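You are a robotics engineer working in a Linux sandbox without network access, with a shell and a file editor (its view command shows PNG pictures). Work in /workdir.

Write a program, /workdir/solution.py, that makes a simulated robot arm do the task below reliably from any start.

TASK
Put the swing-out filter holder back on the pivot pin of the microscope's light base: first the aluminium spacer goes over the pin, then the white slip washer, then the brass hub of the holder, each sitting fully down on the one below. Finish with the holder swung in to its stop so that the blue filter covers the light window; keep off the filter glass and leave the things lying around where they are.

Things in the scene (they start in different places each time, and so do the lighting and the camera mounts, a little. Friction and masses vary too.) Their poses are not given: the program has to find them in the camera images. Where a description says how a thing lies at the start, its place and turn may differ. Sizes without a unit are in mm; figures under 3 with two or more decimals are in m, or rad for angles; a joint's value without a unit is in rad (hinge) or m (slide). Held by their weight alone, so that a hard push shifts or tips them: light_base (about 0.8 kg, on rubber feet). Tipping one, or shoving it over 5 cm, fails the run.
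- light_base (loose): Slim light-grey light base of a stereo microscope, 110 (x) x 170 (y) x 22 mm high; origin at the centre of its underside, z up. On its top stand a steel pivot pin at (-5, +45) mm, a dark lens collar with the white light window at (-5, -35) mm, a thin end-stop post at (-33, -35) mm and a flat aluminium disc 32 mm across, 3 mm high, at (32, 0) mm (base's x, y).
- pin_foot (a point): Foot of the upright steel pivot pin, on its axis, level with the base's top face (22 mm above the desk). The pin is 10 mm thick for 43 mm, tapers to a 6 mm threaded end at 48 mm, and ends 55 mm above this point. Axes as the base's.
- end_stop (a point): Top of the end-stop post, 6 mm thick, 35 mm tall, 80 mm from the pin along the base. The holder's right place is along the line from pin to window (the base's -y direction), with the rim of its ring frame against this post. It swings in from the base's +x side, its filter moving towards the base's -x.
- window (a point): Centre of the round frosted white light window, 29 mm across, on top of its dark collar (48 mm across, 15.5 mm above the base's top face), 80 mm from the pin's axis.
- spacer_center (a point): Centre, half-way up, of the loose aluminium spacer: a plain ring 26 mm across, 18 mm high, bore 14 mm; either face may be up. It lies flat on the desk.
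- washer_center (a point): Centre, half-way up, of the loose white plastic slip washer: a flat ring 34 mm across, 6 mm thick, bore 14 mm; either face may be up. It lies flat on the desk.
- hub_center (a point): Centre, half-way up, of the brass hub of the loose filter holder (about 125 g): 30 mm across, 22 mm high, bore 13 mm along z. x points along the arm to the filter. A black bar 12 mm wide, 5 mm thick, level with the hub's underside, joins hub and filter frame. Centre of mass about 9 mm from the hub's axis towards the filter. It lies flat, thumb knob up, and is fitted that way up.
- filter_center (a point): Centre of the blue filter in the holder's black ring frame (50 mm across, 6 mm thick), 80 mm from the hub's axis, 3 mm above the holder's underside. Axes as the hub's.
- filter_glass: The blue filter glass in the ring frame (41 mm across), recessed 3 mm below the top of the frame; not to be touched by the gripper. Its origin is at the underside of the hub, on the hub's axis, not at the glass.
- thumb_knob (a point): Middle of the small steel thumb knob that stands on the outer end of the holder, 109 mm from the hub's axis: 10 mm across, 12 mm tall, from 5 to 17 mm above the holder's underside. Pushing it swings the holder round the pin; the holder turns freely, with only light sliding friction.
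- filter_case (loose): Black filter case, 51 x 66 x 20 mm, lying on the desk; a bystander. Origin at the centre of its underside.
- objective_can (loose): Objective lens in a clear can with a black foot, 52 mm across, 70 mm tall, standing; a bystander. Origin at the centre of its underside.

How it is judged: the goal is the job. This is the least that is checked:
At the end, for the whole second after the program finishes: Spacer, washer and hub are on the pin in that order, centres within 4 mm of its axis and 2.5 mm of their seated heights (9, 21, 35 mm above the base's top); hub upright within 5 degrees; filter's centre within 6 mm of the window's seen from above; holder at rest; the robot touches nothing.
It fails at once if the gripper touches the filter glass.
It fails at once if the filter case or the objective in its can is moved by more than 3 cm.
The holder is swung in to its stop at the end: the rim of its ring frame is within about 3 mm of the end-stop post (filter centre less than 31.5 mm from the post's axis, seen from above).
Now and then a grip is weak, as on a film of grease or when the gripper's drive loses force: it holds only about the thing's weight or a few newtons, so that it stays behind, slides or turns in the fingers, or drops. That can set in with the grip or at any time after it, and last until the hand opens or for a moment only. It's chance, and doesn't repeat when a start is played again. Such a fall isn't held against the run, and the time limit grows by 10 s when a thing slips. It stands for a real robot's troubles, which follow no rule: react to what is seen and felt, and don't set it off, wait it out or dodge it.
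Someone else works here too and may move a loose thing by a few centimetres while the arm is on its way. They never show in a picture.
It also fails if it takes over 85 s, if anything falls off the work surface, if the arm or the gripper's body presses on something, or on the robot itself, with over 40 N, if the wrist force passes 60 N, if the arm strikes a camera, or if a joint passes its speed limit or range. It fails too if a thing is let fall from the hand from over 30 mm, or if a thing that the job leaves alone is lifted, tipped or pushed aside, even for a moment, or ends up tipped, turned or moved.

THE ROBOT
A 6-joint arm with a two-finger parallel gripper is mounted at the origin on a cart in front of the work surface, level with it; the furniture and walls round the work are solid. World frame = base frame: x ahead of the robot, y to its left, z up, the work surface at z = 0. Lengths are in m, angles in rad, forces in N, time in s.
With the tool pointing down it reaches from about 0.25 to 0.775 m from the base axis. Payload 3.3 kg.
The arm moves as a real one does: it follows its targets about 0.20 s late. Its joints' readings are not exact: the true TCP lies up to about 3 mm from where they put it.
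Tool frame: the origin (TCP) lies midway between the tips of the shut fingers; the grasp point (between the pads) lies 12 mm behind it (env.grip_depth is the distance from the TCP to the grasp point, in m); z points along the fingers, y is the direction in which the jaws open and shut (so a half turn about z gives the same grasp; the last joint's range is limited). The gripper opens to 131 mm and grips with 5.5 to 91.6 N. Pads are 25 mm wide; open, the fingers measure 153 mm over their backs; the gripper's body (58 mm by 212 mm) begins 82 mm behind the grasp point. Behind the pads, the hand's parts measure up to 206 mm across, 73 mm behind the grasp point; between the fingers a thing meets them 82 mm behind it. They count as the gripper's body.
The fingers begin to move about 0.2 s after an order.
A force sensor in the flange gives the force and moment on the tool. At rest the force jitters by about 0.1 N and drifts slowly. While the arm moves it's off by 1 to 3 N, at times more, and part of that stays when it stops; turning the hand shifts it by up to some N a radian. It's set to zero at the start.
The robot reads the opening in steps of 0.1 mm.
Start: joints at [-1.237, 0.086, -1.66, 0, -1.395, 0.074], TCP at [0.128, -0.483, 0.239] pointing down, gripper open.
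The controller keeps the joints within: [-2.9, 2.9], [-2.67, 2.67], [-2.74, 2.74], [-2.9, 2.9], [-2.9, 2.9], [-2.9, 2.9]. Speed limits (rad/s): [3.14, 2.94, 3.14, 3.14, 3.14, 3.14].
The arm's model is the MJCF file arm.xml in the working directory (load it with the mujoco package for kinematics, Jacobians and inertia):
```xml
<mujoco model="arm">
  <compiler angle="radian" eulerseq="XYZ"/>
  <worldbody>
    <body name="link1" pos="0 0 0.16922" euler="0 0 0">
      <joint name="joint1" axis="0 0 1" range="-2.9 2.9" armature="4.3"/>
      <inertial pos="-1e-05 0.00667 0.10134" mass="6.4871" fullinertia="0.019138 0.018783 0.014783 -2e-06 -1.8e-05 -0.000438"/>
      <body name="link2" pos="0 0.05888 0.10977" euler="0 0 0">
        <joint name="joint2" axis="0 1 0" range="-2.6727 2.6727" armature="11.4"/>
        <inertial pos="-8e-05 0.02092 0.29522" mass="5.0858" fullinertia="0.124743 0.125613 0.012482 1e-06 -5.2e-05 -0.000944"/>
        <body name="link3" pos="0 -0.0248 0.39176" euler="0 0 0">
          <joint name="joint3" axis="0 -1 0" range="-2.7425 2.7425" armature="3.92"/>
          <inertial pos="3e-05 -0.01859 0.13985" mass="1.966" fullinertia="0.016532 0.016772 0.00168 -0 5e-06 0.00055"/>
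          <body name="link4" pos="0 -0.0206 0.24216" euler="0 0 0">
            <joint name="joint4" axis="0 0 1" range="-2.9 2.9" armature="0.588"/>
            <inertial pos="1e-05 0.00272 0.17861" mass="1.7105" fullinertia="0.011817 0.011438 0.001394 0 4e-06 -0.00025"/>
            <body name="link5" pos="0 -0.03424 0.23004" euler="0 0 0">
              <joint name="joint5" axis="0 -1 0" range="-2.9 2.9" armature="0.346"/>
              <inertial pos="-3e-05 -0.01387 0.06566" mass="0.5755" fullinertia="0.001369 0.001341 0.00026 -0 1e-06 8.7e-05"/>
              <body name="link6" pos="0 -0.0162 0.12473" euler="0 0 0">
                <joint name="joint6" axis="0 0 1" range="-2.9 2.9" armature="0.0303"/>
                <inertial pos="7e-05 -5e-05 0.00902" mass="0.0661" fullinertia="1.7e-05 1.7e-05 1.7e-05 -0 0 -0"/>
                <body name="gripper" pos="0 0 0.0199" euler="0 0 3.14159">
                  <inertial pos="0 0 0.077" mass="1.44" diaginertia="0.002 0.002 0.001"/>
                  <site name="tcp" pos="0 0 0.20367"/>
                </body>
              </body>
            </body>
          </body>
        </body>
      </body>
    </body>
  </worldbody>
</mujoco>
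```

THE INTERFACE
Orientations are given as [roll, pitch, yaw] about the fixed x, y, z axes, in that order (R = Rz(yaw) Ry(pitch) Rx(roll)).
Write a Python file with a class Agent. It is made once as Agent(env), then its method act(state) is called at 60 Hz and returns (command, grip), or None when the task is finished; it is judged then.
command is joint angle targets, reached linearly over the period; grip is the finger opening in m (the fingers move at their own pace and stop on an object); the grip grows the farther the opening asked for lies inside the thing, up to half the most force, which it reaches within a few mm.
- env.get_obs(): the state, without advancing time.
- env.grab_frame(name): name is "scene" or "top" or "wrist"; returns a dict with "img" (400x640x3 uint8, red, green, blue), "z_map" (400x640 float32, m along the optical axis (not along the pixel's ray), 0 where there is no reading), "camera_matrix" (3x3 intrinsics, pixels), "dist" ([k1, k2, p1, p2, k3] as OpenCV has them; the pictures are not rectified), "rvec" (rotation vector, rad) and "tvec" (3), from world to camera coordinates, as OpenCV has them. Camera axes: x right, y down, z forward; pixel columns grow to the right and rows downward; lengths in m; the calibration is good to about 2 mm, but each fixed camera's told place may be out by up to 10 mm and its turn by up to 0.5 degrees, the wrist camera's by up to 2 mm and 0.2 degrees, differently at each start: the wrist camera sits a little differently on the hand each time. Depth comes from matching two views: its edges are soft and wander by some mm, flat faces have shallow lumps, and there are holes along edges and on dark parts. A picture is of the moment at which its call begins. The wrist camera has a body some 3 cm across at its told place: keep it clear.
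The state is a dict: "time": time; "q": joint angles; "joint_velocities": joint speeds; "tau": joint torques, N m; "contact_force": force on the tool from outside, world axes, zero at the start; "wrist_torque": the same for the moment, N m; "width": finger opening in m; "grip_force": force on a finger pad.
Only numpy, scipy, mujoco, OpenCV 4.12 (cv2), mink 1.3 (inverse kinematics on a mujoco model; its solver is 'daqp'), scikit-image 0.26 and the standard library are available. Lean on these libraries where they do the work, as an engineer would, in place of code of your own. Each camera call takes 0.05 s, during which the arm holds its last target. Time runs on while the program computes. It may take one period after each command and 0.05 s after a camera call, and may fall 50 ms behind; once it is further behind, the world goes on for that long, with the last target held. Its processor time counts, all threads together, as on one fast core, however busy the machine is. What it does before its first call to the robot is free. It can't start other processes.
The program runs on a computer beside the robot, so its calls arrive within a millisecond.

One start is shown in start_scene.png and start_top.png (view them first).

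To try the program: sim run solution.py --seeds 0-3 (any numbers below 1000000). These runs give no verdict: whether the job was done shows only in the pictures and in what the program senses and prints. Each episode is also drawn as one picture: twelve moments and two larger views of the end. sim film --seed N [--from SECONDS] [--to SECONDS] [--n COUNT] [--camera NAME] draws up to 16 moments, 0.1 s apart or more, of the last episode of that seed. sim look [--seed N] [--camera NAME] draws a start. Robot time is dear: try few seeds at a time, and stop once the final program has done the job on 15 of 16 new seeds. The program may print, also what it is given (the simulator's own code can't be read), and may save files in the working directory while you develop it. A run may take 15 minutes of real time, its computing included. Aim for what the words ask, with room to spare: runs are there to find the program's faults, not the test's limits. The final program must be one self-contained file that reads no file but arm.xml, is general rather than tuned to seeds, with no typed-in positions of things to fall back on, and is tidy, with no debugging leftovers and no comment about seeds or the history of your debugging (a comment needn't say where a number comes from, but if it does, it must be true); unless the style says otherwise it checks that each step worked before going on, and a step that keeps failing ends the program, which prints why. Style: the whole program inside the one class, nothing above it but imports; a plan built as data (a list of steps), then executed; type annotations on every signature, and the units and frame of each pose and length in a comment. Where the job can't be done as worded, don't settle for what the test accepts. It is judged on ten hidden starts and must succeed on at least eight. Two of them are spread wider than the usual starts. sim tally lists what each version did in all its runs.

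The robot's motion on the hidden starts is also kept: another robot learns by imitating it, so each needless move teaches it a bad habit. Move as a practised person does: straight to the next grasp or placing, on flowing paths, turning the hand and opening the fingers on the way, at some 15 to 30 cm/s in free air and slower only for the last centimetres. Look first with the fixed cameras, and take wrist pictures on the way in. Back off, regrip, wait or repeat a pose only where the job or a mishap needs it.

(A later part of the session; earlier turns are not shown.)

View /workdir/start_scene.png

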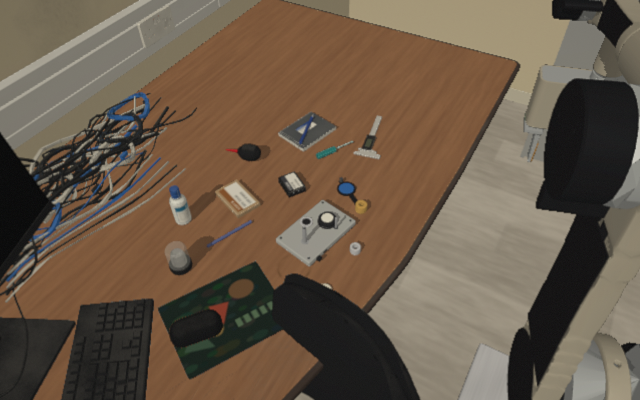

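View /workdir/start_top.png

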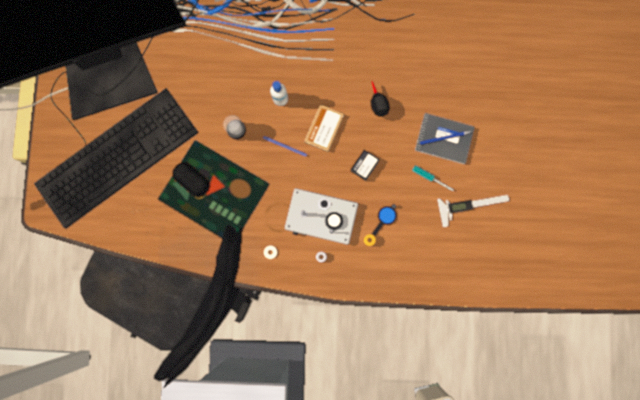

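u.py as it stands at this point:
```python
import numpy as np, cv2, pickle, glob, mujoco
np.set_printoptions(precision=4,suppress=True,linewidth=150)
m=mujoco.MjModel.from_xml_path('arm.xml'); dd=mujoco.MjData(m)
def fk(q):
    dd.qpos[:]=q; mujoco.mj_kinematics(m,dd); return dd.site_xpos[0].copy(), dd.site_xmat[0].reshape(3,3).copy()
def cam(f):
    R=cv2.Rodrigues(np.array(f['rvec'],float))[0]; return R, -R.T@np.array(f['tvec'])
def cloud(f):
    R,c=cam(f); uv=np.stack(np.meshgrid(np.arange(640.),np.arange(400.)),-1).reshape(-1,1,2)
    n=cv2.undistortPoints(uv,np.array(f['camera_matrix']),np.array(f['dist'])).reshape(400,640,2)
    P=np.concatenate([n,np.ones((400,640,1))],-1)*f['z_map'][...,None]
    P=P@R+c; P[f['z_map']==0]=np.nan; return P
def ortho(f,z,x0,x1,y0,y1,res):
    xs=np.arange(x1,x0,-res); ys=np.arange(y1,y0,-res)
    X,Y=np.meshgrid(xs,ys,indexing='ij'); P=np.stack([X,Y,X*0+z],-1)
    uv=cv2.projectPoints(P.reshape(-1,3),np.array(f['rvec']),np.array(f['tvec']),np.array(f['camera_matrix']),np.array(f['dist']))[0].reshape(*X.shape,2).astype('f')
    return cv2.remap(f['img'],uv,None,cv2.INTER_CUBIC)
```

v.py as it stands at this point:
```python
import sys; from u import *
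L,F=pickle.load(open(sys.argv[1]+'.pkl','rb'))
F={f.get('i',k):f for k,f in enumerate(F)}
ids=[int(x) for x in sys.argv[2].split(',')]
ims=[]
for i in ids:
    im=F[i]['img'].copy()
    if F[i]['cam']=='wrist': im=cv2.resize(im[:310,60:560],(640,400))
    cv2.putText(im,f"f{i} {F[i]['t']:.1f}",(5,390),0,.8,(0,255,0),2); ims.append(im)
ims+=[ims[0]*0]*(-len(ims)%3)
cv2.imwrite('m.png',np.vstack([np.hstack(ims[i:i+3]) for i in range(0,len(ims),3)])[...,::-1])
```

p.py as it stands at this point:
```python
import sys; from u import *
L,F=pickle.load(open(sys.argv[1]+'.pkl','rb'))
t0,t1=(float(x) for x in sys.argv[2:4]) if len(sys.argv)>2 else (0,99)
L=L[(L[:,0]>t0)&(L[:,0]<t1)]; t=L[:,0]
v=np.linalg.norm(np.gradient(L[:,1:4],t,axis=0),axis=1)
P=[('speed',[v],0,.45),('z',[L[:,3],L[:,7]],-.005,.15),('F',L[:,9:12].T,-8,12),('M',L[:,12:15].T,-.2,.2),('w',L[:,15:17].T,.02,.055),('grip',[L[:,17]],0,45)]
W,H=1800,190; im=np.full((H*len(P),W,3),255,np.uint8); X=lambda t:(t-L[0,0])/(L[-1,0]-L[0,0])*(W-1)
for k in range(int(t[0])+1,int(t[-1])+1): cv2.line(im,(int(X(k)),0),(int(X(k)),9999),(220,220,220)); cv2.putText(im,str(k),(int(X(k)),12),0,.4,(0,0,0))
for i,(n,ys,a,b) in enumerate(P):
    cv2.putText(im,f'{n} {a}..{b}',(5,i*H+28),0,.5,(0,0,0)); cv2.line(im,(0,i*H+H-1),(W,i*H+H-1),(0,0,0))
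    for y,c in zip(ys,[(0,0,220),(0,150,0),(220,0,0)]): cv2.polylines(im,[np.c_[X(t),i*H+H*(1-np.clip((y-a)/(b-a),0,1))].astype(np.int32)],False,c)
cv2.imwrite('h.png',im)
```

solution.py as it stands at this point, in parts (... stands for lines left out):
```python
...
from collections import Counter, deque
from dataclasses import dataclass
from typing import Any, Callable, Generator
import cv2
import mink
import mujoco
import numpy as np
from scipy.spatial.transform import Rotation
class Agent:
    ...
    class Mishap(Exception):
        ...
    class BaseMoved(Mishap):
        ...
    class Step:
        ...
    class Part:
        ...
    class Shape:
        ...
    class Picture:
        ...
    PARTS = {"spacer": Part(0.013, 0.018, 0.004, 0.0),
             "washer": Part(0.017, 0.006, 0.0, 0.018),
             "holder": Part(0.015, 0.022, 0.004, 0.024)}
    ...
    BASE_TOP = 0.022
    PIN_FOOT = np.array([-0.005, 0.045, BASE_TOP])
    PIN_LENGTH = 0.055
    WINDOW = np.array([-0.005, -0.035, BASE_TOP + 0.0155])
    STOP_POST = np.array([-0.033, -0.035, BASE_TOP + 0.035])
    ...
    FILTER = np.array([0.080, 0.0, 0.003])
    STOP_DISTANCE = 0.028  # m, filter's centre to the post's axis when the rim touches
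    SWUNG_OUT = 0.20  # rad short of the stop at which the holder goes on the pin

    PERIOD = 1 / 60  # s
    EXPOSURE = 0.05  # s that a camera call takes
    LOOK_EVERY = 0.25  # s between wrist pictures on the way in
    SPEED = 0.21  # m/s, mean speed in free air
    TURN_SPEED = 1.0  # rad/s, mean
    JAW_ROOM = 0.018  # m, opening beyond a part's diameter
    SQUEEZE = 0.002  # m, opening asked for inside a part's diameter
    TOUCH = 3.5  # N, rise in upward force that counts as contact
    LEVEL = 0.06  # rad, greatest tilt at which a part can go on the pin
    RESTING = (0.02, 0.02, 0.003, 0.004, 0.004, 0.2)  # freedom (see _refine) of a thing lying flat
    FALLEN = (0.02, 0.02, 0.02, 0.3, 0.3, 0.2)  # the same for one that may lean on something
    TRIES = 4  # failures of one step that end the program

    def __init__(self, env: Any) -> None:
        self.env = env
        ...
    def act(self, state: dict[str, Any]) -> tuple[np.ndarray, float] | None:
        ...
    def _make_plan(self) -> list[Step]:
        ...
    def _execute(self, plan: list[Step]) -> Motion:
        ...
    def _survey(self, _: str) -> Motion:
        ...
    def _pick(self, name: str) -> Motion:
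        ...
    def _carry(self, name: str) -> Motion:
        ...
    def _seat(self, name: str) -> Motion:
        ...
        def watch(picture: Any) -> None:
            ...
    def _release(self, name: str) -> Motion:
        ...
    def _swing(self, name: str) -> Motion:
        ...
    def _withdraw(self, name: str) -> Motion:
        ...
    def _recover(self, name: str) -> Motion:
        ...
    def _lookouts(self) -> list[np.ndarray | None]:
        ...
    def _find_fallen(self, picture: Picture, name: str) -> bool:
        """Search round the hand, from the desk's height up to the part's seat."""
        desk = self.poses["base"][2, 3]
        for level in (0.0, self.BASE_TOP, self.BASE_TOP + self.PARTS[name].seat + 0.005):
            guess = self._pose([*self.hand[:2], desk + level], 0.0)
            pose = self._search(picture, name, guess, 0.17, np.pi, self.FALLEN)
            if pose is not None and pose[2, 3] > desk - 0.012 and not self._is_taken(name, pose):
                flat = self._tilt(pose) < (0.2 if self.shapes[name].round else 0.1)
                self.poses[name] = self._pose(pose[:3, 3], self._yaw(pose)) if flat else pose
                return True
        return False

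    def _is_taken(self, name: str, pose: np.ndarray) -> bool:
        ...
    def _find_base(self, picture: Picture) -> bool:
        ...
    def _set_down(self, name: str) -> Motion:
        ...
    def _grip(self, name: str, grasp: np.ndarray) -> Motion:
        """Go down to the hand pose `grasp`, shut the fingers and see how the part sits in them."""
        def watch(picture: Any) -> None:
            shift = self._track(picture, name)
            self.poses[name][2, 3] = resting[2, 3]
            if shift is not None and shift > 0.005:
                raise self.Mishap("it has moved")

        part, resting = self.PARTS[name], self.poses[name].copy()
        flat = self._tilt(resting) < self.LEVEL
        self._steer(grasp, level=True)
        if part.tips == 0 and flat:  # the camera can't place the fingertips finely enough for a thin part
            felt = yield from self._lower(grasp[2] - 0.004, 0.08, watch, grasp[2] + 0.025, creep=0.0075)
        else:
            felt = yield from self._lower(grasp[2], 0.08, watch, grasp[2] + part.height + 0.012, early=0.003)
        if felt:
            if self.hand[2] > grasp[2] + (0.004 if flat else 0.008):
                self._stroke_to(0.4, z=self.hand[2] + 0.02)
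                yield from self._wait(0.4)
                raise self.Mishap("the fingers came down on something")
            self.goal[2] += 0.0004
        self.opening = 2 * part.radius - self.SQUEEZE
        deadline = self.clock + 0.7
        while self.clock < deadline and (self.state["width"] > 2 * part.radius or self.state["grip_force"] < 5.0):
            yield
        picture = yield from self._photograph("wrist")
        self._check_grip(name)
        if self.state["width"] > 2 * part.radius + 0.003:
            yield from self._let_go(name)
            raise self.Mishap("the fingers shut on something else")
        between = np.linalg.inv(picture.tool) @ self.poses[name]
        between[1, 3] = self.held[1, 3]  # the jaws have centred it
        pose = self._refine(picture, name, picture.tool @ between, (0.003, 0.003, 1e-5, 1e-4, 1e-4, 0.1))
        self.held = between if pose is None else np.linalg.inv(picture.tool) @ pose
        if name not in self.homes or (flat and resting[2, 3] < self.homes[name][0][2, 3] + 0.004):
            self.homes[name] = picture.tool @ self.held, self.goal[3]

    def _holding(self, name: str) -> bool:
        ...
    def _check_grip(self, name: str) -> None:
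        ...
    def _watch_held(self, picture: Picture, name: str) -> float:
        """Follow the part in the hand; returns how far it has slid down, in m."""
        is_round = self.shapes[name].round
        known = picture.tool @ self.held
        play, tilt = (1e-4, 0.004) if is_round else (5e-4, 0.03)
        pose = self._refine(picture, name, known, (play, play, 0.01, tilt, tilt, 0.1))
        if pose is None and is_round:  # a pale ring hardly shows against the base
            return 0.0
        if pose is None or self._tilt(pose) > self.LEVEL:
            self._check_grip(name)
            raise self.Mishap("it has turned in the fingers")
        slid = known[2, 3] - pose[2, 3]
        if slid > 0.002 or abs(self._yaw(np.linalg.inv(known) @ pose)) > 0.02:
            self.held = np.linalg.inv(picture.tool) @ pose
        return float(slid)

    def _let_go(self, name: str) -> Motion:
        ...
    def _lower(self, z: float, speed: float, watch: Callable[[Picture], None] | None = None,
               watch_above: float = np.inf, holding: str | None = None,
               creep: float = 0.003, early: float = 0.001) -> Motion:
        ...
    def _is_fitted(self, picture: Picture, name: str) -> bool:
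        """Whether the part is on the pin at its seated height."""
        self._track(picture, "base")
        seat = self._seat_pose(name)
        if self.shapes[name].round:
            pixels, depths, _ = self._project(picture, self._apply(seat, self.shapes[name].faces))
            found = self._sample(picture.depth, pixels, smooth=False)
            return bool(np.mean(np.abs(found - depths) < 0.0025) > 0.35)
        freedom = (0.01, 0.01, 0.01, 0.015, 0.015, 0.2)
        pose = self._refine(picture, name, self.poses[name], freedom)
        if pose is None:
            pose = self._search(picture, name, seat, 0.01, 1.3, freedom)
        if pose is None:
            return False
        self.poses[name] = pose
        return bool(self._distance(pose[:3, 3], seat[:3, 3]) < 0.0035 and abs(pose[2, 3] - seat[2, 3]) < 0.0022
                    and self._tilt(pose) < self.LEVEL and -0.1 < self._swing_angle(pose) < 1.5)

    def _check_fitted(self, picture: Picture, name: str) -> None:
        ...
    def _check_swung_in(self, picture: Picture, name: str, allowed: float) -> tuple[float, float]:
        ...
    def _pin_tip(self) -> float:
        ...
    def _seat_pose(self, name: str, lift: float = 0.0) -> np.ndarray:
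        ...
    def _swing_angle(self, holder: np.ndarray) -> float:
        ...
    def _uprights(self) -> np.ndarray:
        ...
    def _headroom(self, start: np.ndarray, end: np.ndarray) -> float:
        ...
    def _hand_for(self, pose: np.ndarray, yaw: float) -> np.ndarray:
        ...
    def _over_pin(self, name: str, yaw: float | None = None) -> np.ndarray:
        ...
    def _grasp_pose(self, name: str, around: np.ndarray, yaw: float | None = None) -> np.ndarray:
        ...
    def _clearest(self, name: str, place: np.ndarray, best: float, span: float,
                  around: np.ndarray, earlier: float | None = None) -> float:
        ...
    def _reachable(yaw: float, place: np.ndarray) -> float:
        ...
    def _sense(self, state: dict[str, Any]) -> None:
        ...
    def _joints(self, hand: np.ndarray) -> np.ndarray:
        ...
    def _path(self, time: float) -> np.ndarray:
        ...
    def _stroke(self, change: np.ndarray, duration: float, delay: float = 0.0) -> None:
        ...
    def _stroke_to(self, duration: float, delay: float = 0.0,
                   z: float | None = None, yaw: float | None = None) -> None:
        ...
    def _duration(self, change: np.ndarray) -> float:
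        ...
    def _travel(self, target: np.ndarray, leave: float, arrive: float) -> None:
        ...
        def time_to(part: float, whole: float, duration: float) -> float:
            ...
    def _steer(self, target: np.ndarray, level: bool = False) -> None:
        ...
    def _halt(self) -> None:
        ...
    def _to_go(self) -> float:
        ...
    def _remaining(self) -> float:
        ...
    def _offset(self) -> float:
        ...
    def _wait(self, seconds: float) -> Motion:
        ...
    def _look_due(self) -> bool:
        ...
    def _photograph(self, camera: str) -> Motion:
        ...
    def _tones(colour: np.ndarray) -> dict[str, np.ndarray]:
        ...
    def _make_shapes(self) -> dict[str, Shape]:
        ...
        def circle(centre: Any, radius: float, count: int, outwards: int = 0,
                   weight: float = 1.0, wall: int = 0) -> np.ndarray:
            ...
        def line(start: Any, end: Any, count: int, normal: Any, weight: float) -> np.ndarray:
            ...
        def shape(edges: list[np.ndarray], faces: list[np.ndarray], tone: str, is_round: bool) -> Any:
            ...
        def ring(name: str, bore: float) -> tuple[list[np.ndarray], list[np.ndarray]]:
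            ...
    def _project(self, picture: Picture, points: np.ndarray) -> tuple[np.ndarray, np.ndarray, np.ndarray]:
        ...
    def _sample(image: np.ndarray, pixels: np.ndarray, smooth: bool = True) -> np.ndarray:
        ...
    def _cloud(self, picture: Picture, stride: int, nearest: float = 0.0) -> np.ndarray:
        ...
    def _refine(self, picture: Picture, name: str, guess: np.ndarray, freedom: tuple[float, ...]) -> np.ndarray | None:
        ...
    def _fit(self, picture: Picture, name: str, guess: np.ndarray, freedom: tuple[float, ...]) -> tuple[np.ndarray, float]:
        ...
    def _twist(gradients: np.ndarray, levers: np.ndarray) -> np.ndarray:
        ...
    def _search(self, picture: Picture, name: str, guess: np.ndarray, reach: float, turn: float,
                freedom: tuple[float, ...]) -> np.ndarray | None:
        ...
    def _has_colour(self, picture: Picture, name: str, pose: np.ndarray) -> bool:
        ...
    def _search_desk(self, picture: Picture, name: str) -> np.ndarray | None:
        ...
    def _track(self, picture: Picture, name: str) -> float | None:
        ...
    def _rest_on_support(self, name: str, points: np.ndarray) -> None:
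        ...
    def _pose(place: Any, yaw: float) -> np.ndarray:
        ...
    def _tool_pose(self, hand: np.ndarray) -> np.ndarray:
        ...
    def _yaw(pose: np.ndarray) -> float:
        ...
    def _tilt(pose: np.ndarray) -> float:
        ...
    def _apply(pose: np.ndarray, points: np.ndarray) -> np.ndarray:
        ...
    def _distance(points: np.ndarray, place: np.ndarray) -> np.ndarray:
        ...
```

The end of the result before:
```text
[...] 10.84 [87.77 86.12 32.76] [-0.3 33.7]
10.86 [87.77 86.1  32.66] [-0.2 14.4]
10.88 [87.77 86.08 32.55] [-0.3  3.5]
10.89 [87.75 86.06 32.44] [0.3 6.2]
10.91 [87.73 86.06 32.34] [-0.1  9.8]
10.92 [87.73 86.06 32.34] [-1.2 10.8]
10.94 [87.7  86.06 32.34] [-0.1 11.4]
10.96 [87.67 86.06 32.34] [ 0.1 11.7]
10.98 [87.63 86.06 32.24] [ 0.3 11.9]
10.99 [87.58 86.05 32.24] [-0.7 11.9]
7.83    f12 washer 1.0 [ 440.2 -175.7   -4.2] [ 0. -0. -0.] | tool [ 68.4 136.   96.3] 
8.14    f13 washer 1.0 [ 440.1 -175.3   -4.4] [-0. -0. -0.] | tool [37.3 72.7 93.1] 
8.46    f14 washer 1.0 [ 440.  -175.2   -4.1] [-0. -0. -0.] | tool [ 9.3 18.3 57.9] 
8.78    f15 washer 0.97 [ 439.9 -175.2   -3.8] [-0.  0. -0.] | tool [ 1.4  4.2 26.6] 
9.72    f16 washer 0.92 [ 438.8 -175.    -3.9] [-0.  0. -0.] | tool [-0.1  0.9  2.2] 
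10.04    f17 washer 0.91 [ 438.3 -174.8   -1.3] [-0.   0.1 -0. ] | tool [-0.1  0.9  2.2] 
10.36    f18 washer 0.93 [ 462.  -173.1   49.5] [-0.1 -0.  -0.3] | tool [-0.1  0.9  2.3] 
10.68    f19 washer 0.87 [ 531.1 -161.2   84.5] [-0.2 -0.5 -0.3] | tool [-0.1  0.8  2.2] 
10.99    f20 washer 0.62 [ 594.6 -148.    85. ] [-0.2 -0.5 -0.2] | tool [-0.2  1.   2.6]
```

```bash
cd /workdir; python3 -c "
from u import *
for fn in sorted(glob.glob('data/r*.pkl')):
    L,F=pickle.load(open(fn,'rb'))
    k=np.where(abs(L[:,16]-.032)<1e-6)[0]
    if len(k): print(fn,'z',(L[k[0]:k[0]+35:5,3]*1000).round(1),'Fz',L[k[0]:k[0]+35:5,11].round(0),'\n   grip',L[k[25::15],17].round(0)[:14],(L[k[40::40],15]*1000).round(1)[:5])
L,F=pickle.load(open('data/r557412052824.pkl','rb')); print(L[L[:,0]>16.2][:200:8,[0,3,15,17]].T, len(F))
"; python3 v.py data/r557412052824 23,24,25,26,27,28
```

View /workdir/m.png

```text
data/r2807949288.pkl z [-1.5 -1.6 -1.6 -1.7 -1.6 -1.6 -1.6] Fz [ 7. 20. 20. 21. 18. 18. 18.] 
   grip [17. 14. 14. 14. 14. 14. 14. 14. 14. 14.] [32.3 32.3 32.3 32.3]
data/r393880067051.pkl z [-0.6 -0.9 -1.1 -1.3 -1.3 -1.4 -1.4] Fz [-0. -1. -1. -0. -1.  1.  0.] 
   grip [21. 22. 22. 22. 22. 22. 22. 22. 22. 22. 22. 22.] [32.6 32.6 32.6 32.6]
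data/r495759745652.pkl z [2.7 2.4 2.2 2.1 2.  2.  2.1] Fz [ 1.  0.  1.  0.  0.  7. 10.] 
   grip [8. 0. 0. 9. 0. 1. 6. 0. 7.] [52. 52. 52.]
data/r495985415257.pkl z [1.  0.7 0.5 0.4 0.3 0.3 0.3] Fz [1. 1. 1. 0. 0. 2. 1.] 
   grip [24. 24. 24. 24. 24. 24. 24. 24. 24. 24. 24.] [32.6 32.6 32.6 32.6]
data/r505833038120.pkl z [-1.6 -1.6 -1.6 -1.7 -1.7 -1.7 -1.6] Fz [14. 18. 17. 23. 18. 18. 15.] 
   grip [38. 33. 33. 33. 34. 34. 34. 34. 34. 34. 34.] [32.8 32.8 32.8 32.8]
data/r512693217025.pkl z [-1.6 -1.7 -1.7 -1.8 -1.8 -1.8 -1.8] Fz [-0.  8.  8. 25. 23. 22. 23.] 
   grip [31. 25. 25. 25. 25. 25. 25. 25. 25. 25. 25.] [32.6 32.6 32.6 32.6]
data/r557412052824.pkl z [1.4 1.  0.8 0.7 0.6 0.6 0.6] Fz [0. 1. 0. 1. 1. 2. 2.] 
   grip [22. 22. 22. 22. 22. 22. 22. 22. 22. 22. 22.] [32.6 32.6 32.6 32.6]
data/r977092044016.pkl z [-1.6 -1.7 -1.7 -1.7 -1.7 -1.7 -1.7] Fz [10. 16. 15. 18. 15. 14. 14.] 
   grip [15. 13. 13. 13. 13. 13. 13. 13. 13. 13.] [32.3 32.3 32.3 32.3]
data/r984346249835.pkl z [-1.5 -1.6 -1.6 -1.7 -1.7 -1.7 -1.7] Fz [14. 21. 21. 24. 21. 20. 21.] 
   grip [39. 34. 34. 34. 12. 12. 12. 12. 12. 12.] [32.8 32.6 32.2 32.2]
data/r992912059788.pkl z [-1.7 -1.7 -1.7 -1.8 -1.8 -1.8 -1.8] Fz [ 8. 12. 12. 14. 10.  9. 10.] 
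   grip [30. 28. 28. 28. 28. 28. 28. 28. 28. 28. 28.] [32.7 32.7 32.7 32.7]
[[16.2083 16.3417 16.525  16.6583 16.8417 16.975  17.1583 17.2917 17.475  17.6083 17.7917 17.925  18.0583 18.1917 18.325  18.4583 18.5917 18.725
  18.8583 18.9917 19.125  19.2583 19.3917 19.525  19.6583]
 [ 0.0035  0.0034  0.0034  0.0035  0.0218  0.0491  0.0786  0.0876  0.0935  0.0937  0.0928  0.0915  0.0909  0.0901  0.088   0.0841  0.0765  0.0688
   0.0618  0.0561  0.052   0.0502  0.0493  0.049   0.0488]
 [ 0.0429  0.0291  0.0286  0.0286  0.0286  0.0286  0.0286  0.0286  0.0286  0.0286  0.0286  0.0286  0.0286  0.0286  0.0286  0.0286  0.0286  0.0286
   0.0286  0.0286  0.0286  0.0286  0.0286  0.0286  0.0286]
 [ 0.      0.1173 25.2767 25.2338 24.8012 24.6119 24.631  24.6215 24.6148 24.6225 24.6206 24.6246 24.6237 24.6244 24.6243 24.624  24.6263 24.5138
  24.5179 24.5108 24.604  25.1473 25.4384 25.5254 25.5571]] 30
```

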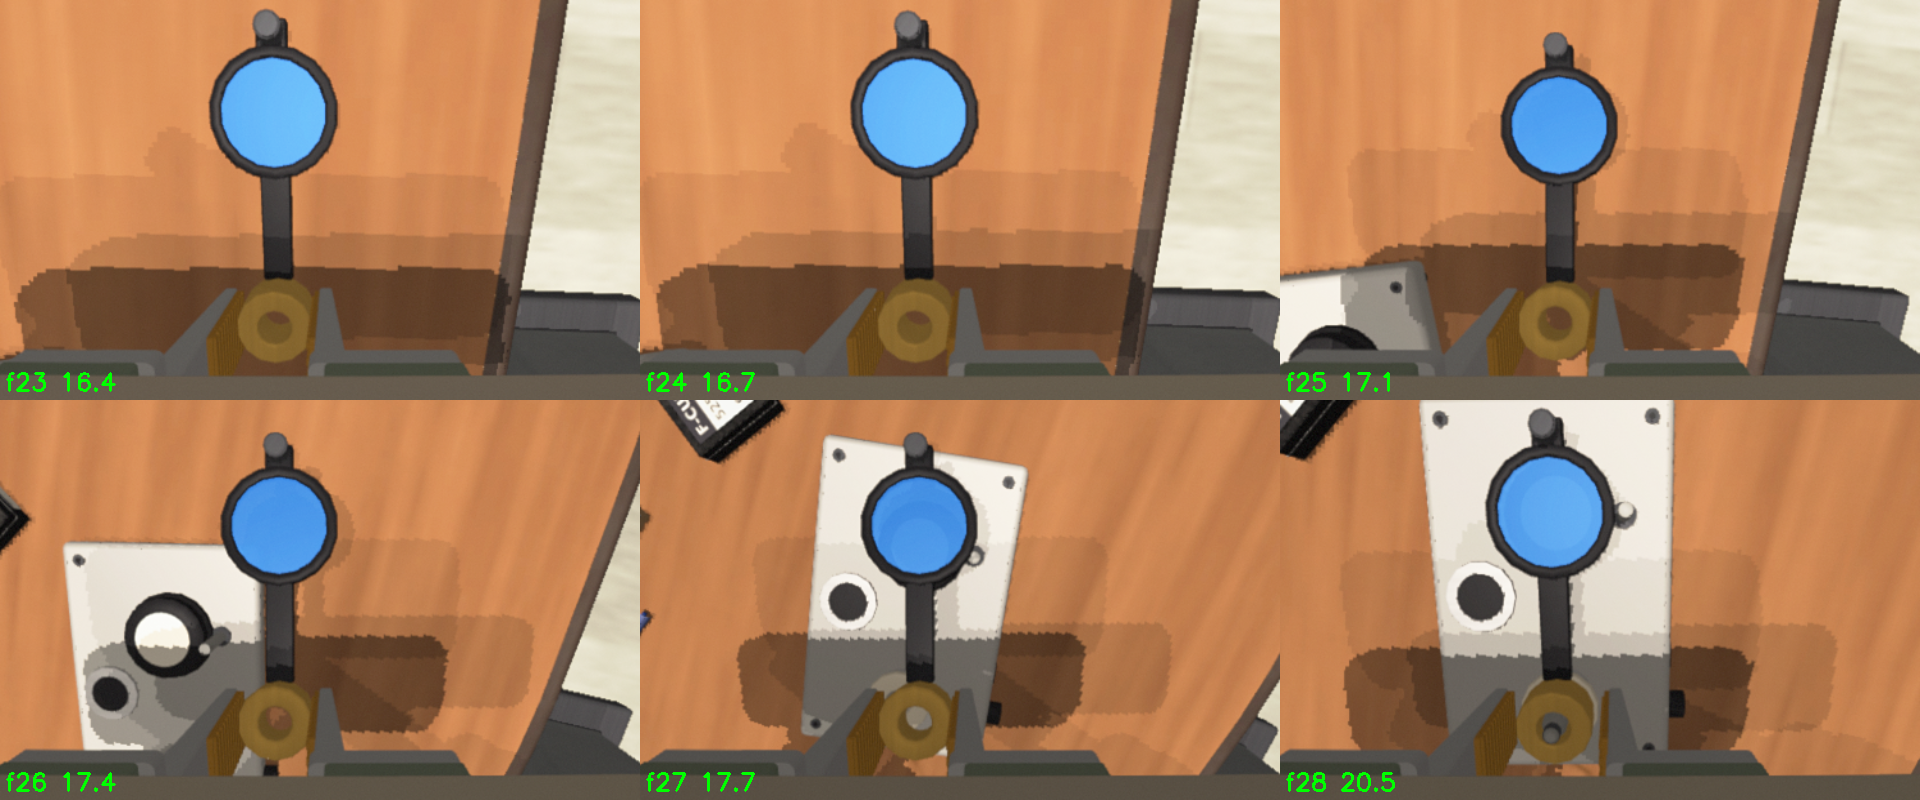

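```bash
cd /workdir; python3 - <<'E'
s=open('solution.py').read()
def rep(a,b):
    global s
    assert s.count(a)==1,(s.count(a),a); s=s.replace(a,b)
rep("self.goal[2] += 0.0004","self.goal[2] += 0.0013")
rep("creep=0.0075","creep=0.0082")
rep("LEVEL = 0.06 ","LEVEL = 0.09 ")
rep("(0.2 if self.shapes[name].round else 0.1)","(0.2 if self.shapes[name].round else self.LEVEL)")
rep("abs(pose[2, 3] - seat[2, 3]) < 0.0022\n                    and self._tilt(pose) < self.LEVEL and","-0.004 < pose[2, 3] - seat[2, 3] < 0.0015\n                    and self._tilt(pose) < 0.06 and")
rep("if slid > 0.002 or abs(self._yaw(np.linalg.inv(known) @ pose)) > 0.02:","turned = np.linalg.inv(known) @ pose\n        if slid > 0.002 or abs(self._yaw(turned)) > 0.02 or self._tilt(turned) > 0.045:")
rep("SQUEEZE = 0.002 ","SQUEEZE = 0.0022 ")
open('solution.py','w').write(s)
E
cat > inj.sh <<'E'
# seed part mode offset_at_which(m) dur
cat solution.py hook.py > inj_$1.py; cat >> inj_$1.py <<F
    def inject(s,r):
        d={'spacer':.026,'washer':.034,'holder':.03}['$2']
        if not hasattr(s,'t0') and s.stepname in('carry','seat') and abs(s.opening-d+s.SQUEEZE)<1e-6 and s.hand[2]>0.01 and s._offset()<$4: s.t0=s.state['time']; s.ev('INJECT')
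        if hasattr(s,'t0') and s.state['time']<s.t0+$5 and s.opening<d: return r[0],d+$3
        return r
F
sim run inj_$1.py --seeds $1
E
bash inj.sh 20 washer 0.003 0.13 0.15;  bash inj.sh 21 holder -0.0004 0.2 0.25
```

```text
seed 20: ran (28.02 s, 0.14 s of it while the program computed)
  peaks (forces smoothed over 0.04 s; joint_speed as a share of its limit): {'wrist_N': 20.39, 'joint_speed': 0.3}; upsets: ['spacer was moved 26 mm at 1.4 s']
  printed:
    11.9 s: carry washer: the fingers are empty
    Rim 1.3 mm from the stop, filter 1.3 mm from the window's centre.
    26.7 s: done.
    /workdir/data/r199785414749
seed 20 drawn, picture: /workdir/pics/film_23_20.png
1 run
seed 21: ran (34.08 s, 0.27 s of it while the program computed)
  peaks (forces smoothed over 0.04 s; joint_speed as a share of its limit): {'wrist_N': 25.31, 'joint_speed': 0.37}
  printed:
    4.0 s: carry spacer: the grip is giving way
    22.0 s: carry holder: it has turned in the fingers
    25.9 s: carry holder: it has turned in the fingers
    Rim 0.9 mm from the stop, filter 0.9 mm from the window's centre.
    32.7 s: done.
    /workdir/data/r286916005577
seed 21 drawn, picture: /workdir/pics/film_24_21.png
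1 run
```

```bash
cd /workdir; sed -n '/INJECT/,/== carry/p' data/r199785414749.txt | cut -c1-130; echo; sed -n '/== grip spacer/,/== seat/p' data/r286916005577.txt | head -30| cut -c1-130; echo; sed -n '/INJECT/,/== seat/p' data/r286916005577.txt | cut -c1-130;  python3 p.py data/r286916005577; sim film --seed 21 --from 21.2 --to 27.5 --n 16 --camera wrist
```

View /workdir/h.png

```text
11.41 INJECT
11.62    f20 washer 0.79 [ 545.2 -210.5   87.8] [-0.3 -0.5 -0.2] | tool [ 0.1  1.1 -1.4] 
11.62    f20 base 0.95 [ 616.5 -210.4   -0.1] [0.2 0.2 1. ] | tool [  0.6 -69.5  87. ] ('| pin', array([ 611. , -165.8,   77. ]))
11.89 !! the fingers are empty
11.89 == recover washer [  592.4  -181.3    87.5 -1557.1] w 0.03234 0.0
12.16    f21 base 0.98 [ 616.8 -210.7   -0.3] [0.2 0.1 0.9] | tool [41.5 -6.8 86.4] ('| pin', array([ 611.2, -166. ,   76.8]))
12.16   fitted False 0.0
12.16    f21 washer 1.0 [ 526.2 -201.    -0.3] [ 0.9 -3.  -0.1] | tool [30.5 83.7 86.3] 
12.16 == pick washer [  609.3  -169.1    86.  -1555.8] w 0.03969 0.0
12.47    f22 washer 1.0 [ 525.9 -201.1   -0.3] [-0.  -0.1 -0.1] | tool [32.8 81.2 84.8] 
12.79    f23 washer 0.99 [ 525.6 -201.2   -0.2] [-0.  -0.  -0.1] | tool [15.5 37.1 67. ] 
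13.11    f24 washer 0.95 [ 525.2 -201.5   -0.3] [-0.  -0.  -0.1] | tool [ 3.2  5.9 35. ] 
13.43    f25 washer 0.96 [ 525.1 -201.8   -0.5] [-0.1 -0.  -0.1] | tool [ 2.   4.  24.7] 
13.74    f26 washer 0.93 [ 525.1 -202.1   -0.3] [-0.1 -0.  -0.1] | tool [ 1.6  4.  23.6] 
13.81 == grip washer [ 527.1 -198.4   23.1 -840.6] w 0.051975 0.0
15.12   lower -4.0 True [ 525.8 -201.    -1.8 -595. ] [ 525.8 -201.1   -1.8 -594.7]
15.51    f27 washer 0.87 [ 525.6 -202.5    0. ] [-0.1 -0.  -0.1] | tool [ 0.6  1.2 -1.8] 
15.51 == carry washer [ 525.8 -201.2   -1.8 -594.7] w 0.03318 27.6

2.54 == grip spacer [  481.   -247.4    47.7 -1526.9] w 0.043995 0.0
2.81    f4 spacer 0.96 [ 490.  -243.7   -1.9] [0. 0. 0.] | tool [ 0.3 -0.8 36.2] 
3.36   lower 2.3 False [  490.1  -243.5     5.  -1533.5] [  490.   -243.4     2.3 -1533.4]
3.74    f5 spacer 0.85 [ 489.2 -243.7   -1.7] [0. 0. 0.] | tool [0.2 1.1 4.4] 
3.74 == carry spacer [  490.2  -243.4     2.7 -1533.3] w 0.025095000000000003 26.5
4.01 !! the grip is giving way
4.01 == recover spacer [  490.1  -243.4     2.8 -1533.3] w 0.024990000000000002 1.9
4.01 == set_down spacer [  490.1  -243.4     2.8 -1533.3] w 0.024990000000000002 1.9
4.01   lower 2.7 False [  490.1  -243.4     2.8 -1533.3] [  490.2  -243.4     2.7 -1533.4]
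4.28   fitted False 0.0
4.28    f6 spacer 0.6 [ 415.4 -308.5   29.5] [-2.2 -8.1  0.3] | tool [ 62.8  76.9 -12.7] 
4.28    f6 spacer 0.92 [ 487.2 -242.7   -1.9] [ 0.1  1.4 -0. ] | tool [-0.2  2.7 18.7] 
4.28    f6 spacer 0.6 [ 415.5 -308.5   29.6] [-2.3 -8.2  0.3] | tool [ 62.8  76.8 -12.8] 
4.28    f6 spacer 0.66 [ 448.2 -354.7   35.6] [ -6.1 -17.1   1. ] | tool [110.2  45.9 -18.8] 
4.28    f6 spacer 0.51 [ 438.9 -359.8   17.9] [-11.1   1.4  -0.4] | tool [115.   55.3  -1.1] 
5.49    f7 base 0.98 [ 632.3 -210.4   -1.8] [0.2 0.1 2.4] | tool [  25.5 -142.1  165.9] ('| pin', array([ 625.6, -165.8,   75.3]))
5.49   fitted False 0.08
5.49    f7 spacer 0.98 [ 486.8 -241.7   -3.3] [2.5 1.4 0.2] | tool [ 51.2   4.4 167.2] 
5.49 == pick spacer [  488.9  -190.3   163.8 -1532.3] w 0.043995 0.0
5.83    f8 spacer 1.0 [ 487.3 -242.4   -3.5] [-0.   0.   0.2] | tool [ 52.7   3.3 172.1] 
6.16    f9 spacer 0.95 [ 487.4 -242.2   -2.8] [-0.  -0.   0.2] | tool [  9.    1.5 141.1] 
6.49    f10 spacer 0.95 [ 487.5 -242.5   -2.3] [-0.   0.   0.2] | tool [ 0.4  1.9 92.9] 
6.83    f11 spacer 0.97 [ 487.6 -242.6   -2.1] [0.  0.  0.2] | tool [ 0.4  1.  50.9] 
6.89 == grip spacer [  488.5  -242.3    43.6 -1529.4] w 0.043995 0.0
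7.16    f12 spacer 0.94 [ 487.6 -242.6   -2.1] [0.  0.  0.2] | tool [-0.2  1.6 36.4] 
7.69   lower 2.4 False [  488.3  -242.4     5.1 -1529.6] [  488.6  -242.6     2.4 -1529.5]
8.11    f13 spacer 0.83 [ 487.7 -242.9   -1.6] [0.  0.  0.2] | tool [0.2 1.1 4.3] 
8.11 == carry spacer [  488.8  -242.6     2.7 -1529.6] w 0.024675000000000002 29.9
8.43    f14 spacer 0.84 [ 486.  -242.2   -0. ] [0.1 0.3 0.2] | tool [0.2 1.1 4.4] 
8.74    f15 spacer 0.86 [ 507.6 -232.9   50.8] [-0.1  0.2 -0.1] | tool [0.1 1.1 4.5] 

25.43 INJECT
25.53    f45 holder 0.95 [ 505.4 -291.5   86.7] [  0.   -0.6 -70.2] | tool [-0.6  1.1  5.1] 
25.87 !! it has turned in the fingers
25.87 == recover holder [  568.4  -229.6    93.4 -1285.9] w 0.02961 0.0
25.87 == set_down holder [  568.4  -229.6    93.4 -1285.9] w 0.02961 0.0
26.20    f47 base 0.99 [ 632.4 -211.2   -1.1] [0.1 0.2 2.3] | tool [ 25.5 -22.5  93.4] ('| pin', array([ 625.8, -166.6,   76. ]))
26.20    f47 holder 0.32 [ 623.3 -175.6   44.3] [  0.2   0.2 -57.3] | tool [-11.2 -22.9  47.9] 
26.20   fitted False 0.0
26.20    f47 holder 0.99 [ 537.2 -249.8   -2.4] [  0.1  -0.3 -68.2] | tool [38.8 79.3 94.4] 
26.20 == pick holder [  603.8  -192.2    92.2 -1315.5] w 0.0357 0.0
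26.62    f48 holder 1.0 [ 537.2 -249.8   -2. ] [ -0.   -0.1 -68.1] | tool [39.8 78.4 90.8] 
26.95    f49 holder 0.98 [ 537.1 -249.8   -2.3] [ -0.   -0.1 -68. ] | tool [13.8 30.8 64.4] 
27.03 == grip holder [  551.7  -235.3    53.7 -1212.8] w 0.047985 0.0
27.28    f50 holder 0.98 [ 536.9 -249.7   -2.4] [ -0.   -0.1 -67.9] | tool [ 1.   4.4 42.9] 
27.88   lower 2.4 False [  538.   -249.1     5.3 -1187.4] [  538.2  -249.3     2.4 -1187.5]
28.30    f51 holder 0.89 [ 537.1 -249.8   -1.6] [ -0.   -0.1 -67.9] | tool [-0.1  1.3  4.3] 
28.30 == carry holder [  538.3  -249.3     2.7 -1187.6] w 0.028560000000000002 27.0
28.63    f52 holder 0.94 [ 535.1 -248.8   -0.3] [ -0.   -0.1 -68.1] | tool [-0.1  1.   5.2] 
28.63    f52 base 0.94 [ 632.3 -211.2   -1. ] [0.2 0.3 2.4] | tool [   1.5 -103.1    5.5] ('| pin', array([ 625.9, -166.8,   76.2]
28.97    f53 holder 0.96 [ 559.6 -230.1   56.3] [ -0.5  -0.2 -70.6] | tool [-0.1  1.2  5.2] 
28.97    f53 base 0.95 [ 632.4 -211.1   -1. ] [0.2 0.1 2.4] | tool [  6.2 -73.9  62.4] ('| pin', array([ 625.7, -166.7,   76.2]))
29.30    f54 holder 0.9 [ 609.6 -185.8   87.1] [  0.3  -0.3 -74.8] | tool [-0.1  1.1  5.1] 
29.30    f54 base 0.98 [ 632.5 -211.4   -1.3] [ 0.1 -0.   2.4] | tool [ 30.3 -13.7  93.6] ('| pin', array([ 625.6, -166.7,   75.7]
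29.38 == seat holder [  618.3  -177.8    92.3 -1318.1] w 0.028560000000000002 31.9
picture: /workdir/pics/part_1_21.png
```

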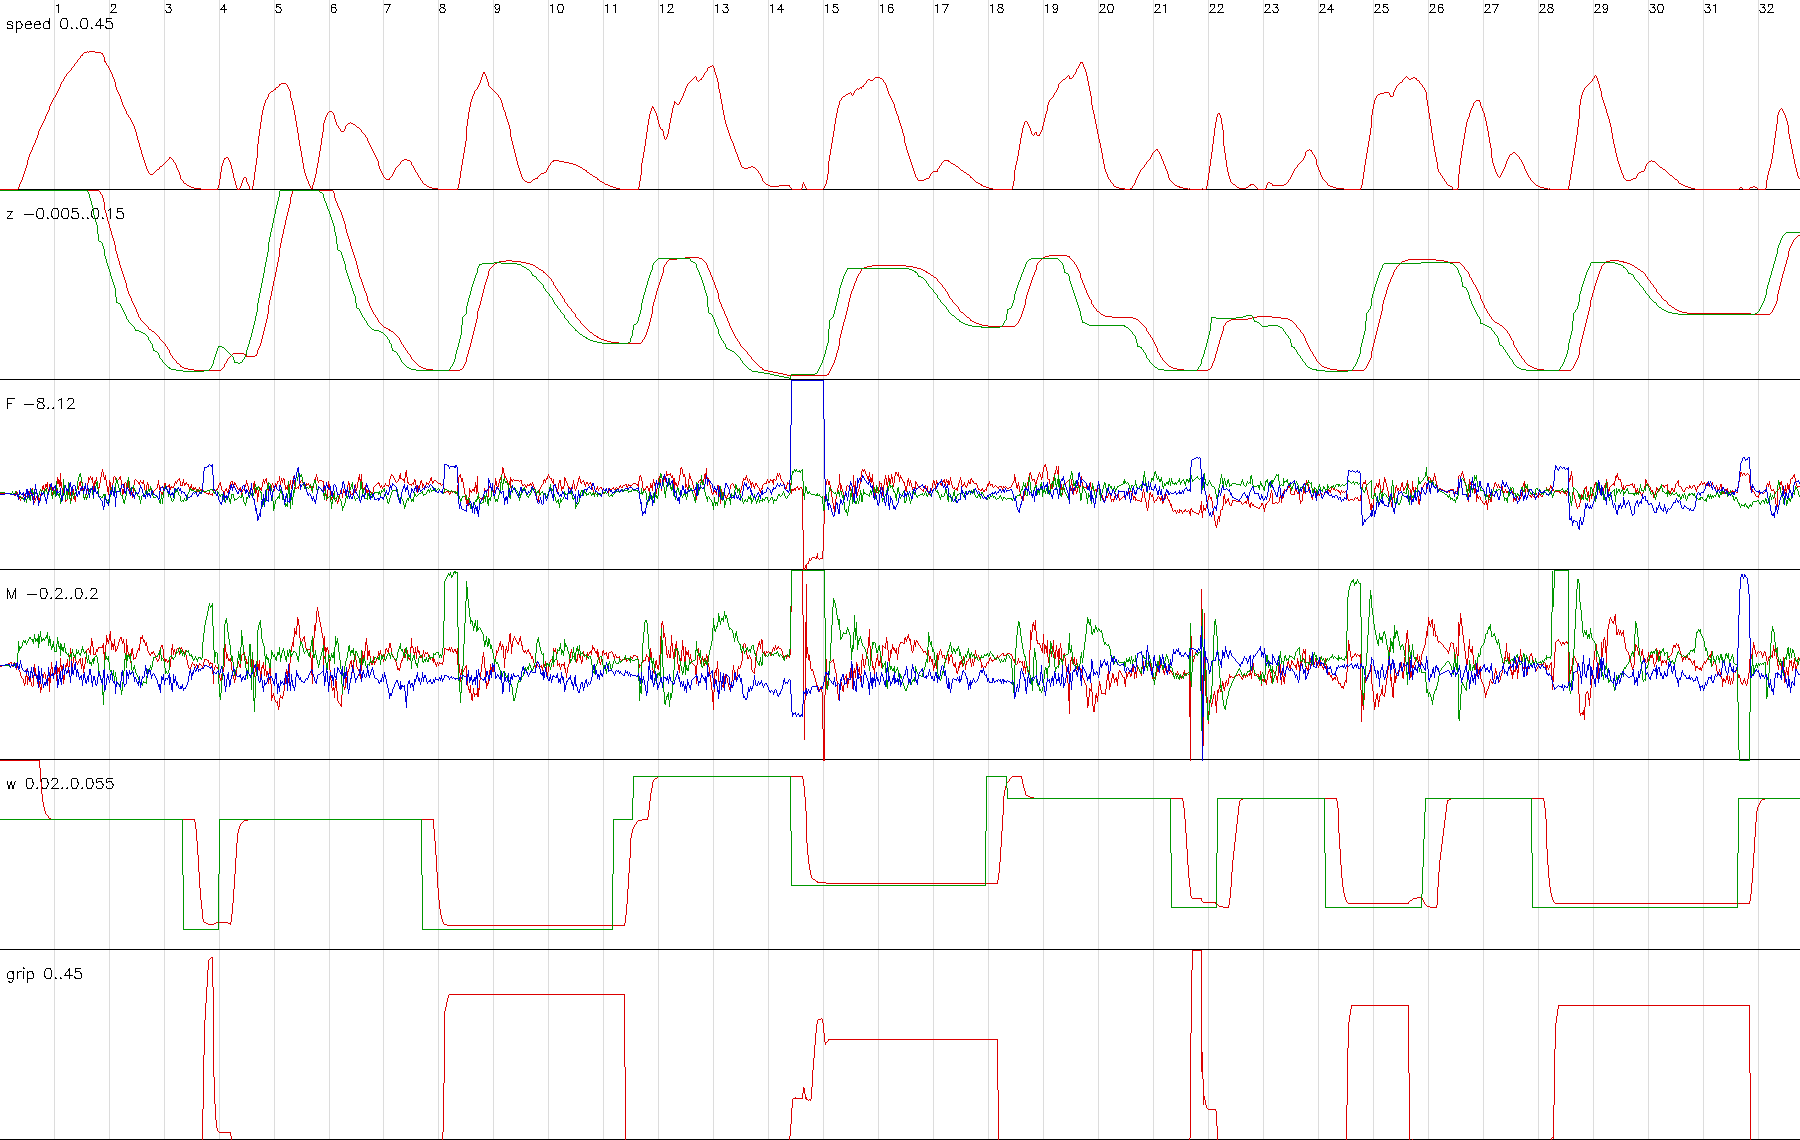

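```bash
cd /workdir; sed -n '/== pick holder/,/INJECT/p' data/r286916005577.txt | cut -c1-130; python3 -c "
from u import *
L,F=pickle.load(open('data/r286916005577.pkl','rb'))
for r in L[(L[:,0]>19.3)&(L[:,0]<21)][::5]: print(r[0].round(2),(r[1:9]*1000).round(1))"
```

```text
18.34 == pick holder [  627.1  -166.7    38.4 -1529.3] w 0.050925000000000005 0.0
19.38    f31 holder 0.95 [ 437.3 -360.1   -2.1] [  0.1   0.1 -49.5] | tool [ 73.5 149.4  98.9] 
19.71    f32 holder 0.98 [ 437.4 -360.    -2. ] [ -0.1  -0.1 -49.3] | tool [15.7 75.5 77.4] 
20.04    f33 holder 0.99 [ 437.3 -360.1   -2.3] [  0.   -0.1 -49.1] | tool [-1.4 14.  50.9] 
20.38    f34 holder 0.98 [ 437.5 -360.1   -2.3] [  0.   -0.1 -49.1] | tool [-2.9  3.8 48.4] 
20.44 == grip holder [ 441.7 -359.    45.9 -659.7] w 0.047985 0.0
20.71    f35 holder 1.0 [ 437.7 -360.2   -2.4] [ -0.   -0.2 -49.2] | tool [-3.6  2.7 46.4] 
21.32   lower 2.4 False [ 438.  -358.9    5.3 -358.3] [ 437.8 -359.1    2.4 -357.7]
21.71    f36 holder 0.93 [ 438.  -360.1   -1.6] [ -0.   -0.2 -49.5] | tool [0.3 0.8 4.5] 
21.71 == carry holder [ 438.  -359.2    2.8 -357.8] w 0.029400000000000003 45.9
22.04    f37 holder 0.37 [ 437.9 -360.3   -2.1] [ -1.8   0.2 -54.8] | tool [2.6 1.6 7.3] 
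22.04 !! it has turned in the fingers
22.04 == recover holder [ 436.1 -357.9    5.3 -358.2] w 0.02877 7.2
22.04 == set_down holder [ 436.1 -357.9    5.3 -358.2] w 0.02877 7.2
22.43   fitted False 0.0
22.43    f38 holder 0.97 [ 437.9 -358.1   -2.6] [ -0.9  -0.5 -66.2] | tool [-4.6  7.1 46.6] 
22.43 == pick holder [ 444.6 -353.1   44.1 -375.3] w 0.0357 0.0
22.83    f39 holder 0.98 [ 438.3 -357.8   -2.3] [ -0.1  -0.2 -66.5] | tool [-3.4  8.2 48.4] 
23.17    f40 holder 0.98 [ 438.1 -357.6   -2.3] [ -0.   -0.2 -66.5] | tool [-3.5  8.8 48.5] 
23.23 == grip holder [ 446.1 -353.3   45.8 -740.2] w 0.047985 0.0
23.50    f41 holder 0.94 [ 437.7 -357.3   -2.4] [  0.   -0.1 -66.4] | tool [-2.5  7.  45.8] 
24.12   lower 2.3 False [  439.1  -357.      5.2 -1160. ] [  438.8  -357.3     2.3 -1161.4]
24.53    f42 holder 0.9 [ 437.6 -357.3   -1.7] [  0.   -0.1 -66.2] | tool [-0.6  1.2  4.3] 
24.53 == carry holder [  438.9  -357.4     2.7 -1161.4] w 0.028560000000000002 27.0
24.87    f43 holder 0.94 [ 435.8 -355.8    0.1] [  0.1   0.  -66.4] | tool [-0.6  1.   5.1] 
25.20    f44 holder 0.94 [ 453.7 -340.7   56.4] [ -0.5  -0.3 -67.5] | tool [-0.6  1.3  5.1] 
25.43 INJECT
26.20 == pick holder [  603.8  -192.2    92.2 -1315.5] w 0.0357 0.0
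26.62    f48 holder 1.0 [ 537.2 -249.8   -2. ] [ -0.   -0.1 -68.1] | tool [39.8 78.4 90.8] 
26.95    f49 holder 0.98 [ 537.1 -249.8   -2.3] [ -0.   -0.1 -68. ] | tool [13.8 30.8 64.4] 
27.03 == grip holder [  551.7  -235.3    53.7 -1212.8] w 0.047985 0.0
27.28    f50 holder 0.98 [ 536.9 -249.7   -2.4] [ -0.   -0.1 -67.9] | tool [ 1.   4.4 42.9] 
27.88   lower 2.4 False [  538.   -249.1     5.3 -1187.4] [  538.2  -249.3     2.4 -1187.5]
28.30    f51 holder 0.89 [ 537.1 -249.8   -1.6] [ -0.   -0.1 -67.9] | tool [-0.1  1.3  4.3] 
28.30 == carry holder [  538.3  -249.3     2.7 -1187.6] w 0.028560000000000002 27.0
28.63    f52 holder 0.94 [ 535.1 -248.8   -0.3] [ -0.   -0.1 -68.1] | tool [-0.1  1.   5.2] 
28.63    f52 base 0.94 [ 632.3 -211.2   -1. ] [0.2 0.3 2.4] | tool [   1.5 -103.1    5.5] ('| pin', array([ 625.9, -166.8,   76.2]
28.97    f53 holder 0.96 [ 559.6 -230.1   56.3] [ -0.5  -0.2 -70.6] | tool [-0.1  1.2  5.2] 
28.97    f53 base 0.95 [ 632.4 -211.1   -1. ] [0.2 0.1 2.4] | tool [  6.2 -73.9  62.4] ('| pin', array([ 625.7, -166.7,   76.2]))
29.30    f54 holder 0.9 [ 609.6 -185.8   87.1] [  0.3  -0.3 -74.8] | tool [-0.1  1.1  5.1] 
29.30    f54 base 0.98 [ 632.5 -211.4   -1.3] [ 0.1 -0.   2.4] | tool [ 30.3 -13.7  93.6] ('| pin', array([ 625.6, -166.7,   75.7]
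29.38 == seat holder [  618.3  -177.8    92.3 -1318.1] w 0.028560000000000002 31.9
29.63    f55 base 0.99 [ 632.5 -211.3   -1.1] [ 0.1 -0.   2.4] | tool [43.2  3.4 91. ] ('| pin', array([ 625.6, -166.8,   76. ]))
30.72   lower 48.5 False [  626.9  -166.5    49.5 -1331.2] [  626.9  -166.5    48.5 -1331.2]
30.72 == swing holder [  626.9  -166.5    49.5 -1331.2] w 0.028560000000000002 31.9
31.90    f56 base 0.96 [ 632.7 -211.3   -1.3] [0.  0.  2.3] | tool [44.9 -3.6 49.9] ('| pin', array([ 625.9, -166.6,   75.8]))
31.90    f56 holder 0.93 [ 626.4 -166.7   43.3] [ -0.4  -0.6 -87.4] | tool [0.1 0.8 5.3] 
31.90   fitted True 0.88
31.90 == withdraw holder [  627.2  -166.6    48.6 -1530. ] w 0.036435 0.0
32.73    f57 base 0.74 [ 632.5 -211.1   -1.3] [0.1 0.1 2.3] | tool [ 44.6  -2.6 114.3] ('| pin', array([ 625.8, -166.4,   75.7]))
32.73    f57 holder 0.99 [ 626.2 -166.5   43.1] [ -0.4  -0.4 -87.4] | tool [-0.2  1.5 69.8] 
32.73   fitted True 0.83
19.31 [  566.9  -229.8    96.8 -1288.1   525.8  -271.6    91.6 -1148.7]
19.44 [  542.9  -255.6    95.8 -1196.7   501.2  -296.9    81.1 -1057.4]
19.52 [  527.9  -271.5    92.7 -1141.3   484.5  -313.4    69.8 -1006.5]
19.61 [  512.9  -287.7    86.7 -1085.8   468.   -329.4    57.   -962.2]
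19.69 [  496.9  -304.1    77.5 -1034.2   454.7  -342.2    46.7  -924.7]
19.82 [ 472.5 -328.2   62.4 -964.3  442.9 -354.4   39.7 -867.7]
19.91 [ 461.  -339.7   55.5 -925.7  439.1 -358.2   39.4 -817.1]
19.99 [ 452.3 -348.2   50.5 -884.   438.1 -359.3   39.4 -767.3]
20.12 [ 444.8 -355.8   47.1 -810.6  438.1 -359.2   39.4 -710.6]
20.21 [ 443.  -357.7   46.5 -769.   438.1 -359.2   39.4 -682. ]
20.29 [ 442.2 -358.6   46.2 -732.   438.  -359.2   39.4 -638.9]
20.38 [ 441.9 -358.9   46.  -695.   437.9 -359.1   39.4 -545.1]
20.51 [ 441.6 -359.1   45.9 -622.1  437.9 -359.1   38.1 -483.2]
20.59 [ 441.6 -359.2   45.7 -568.2  437.9 -359.1   34.5 -427.8]
20.68 [ 441.8 -359.3   44.8 -511.8  437.9 -359.1   29.1 -385.1]
20.81 [ 441.9 -359.5   39.7 -431.5  437.8 -359.1   18.8 -357.7]
20.89 [ 441.9 -359.5   34.7 -396.9  437.8 -359.1   12.7 -357.7]
20.98 [ 441.8 -359.6   28.5 -376.2  437.8 -359.1    7.7 -357.7]
```

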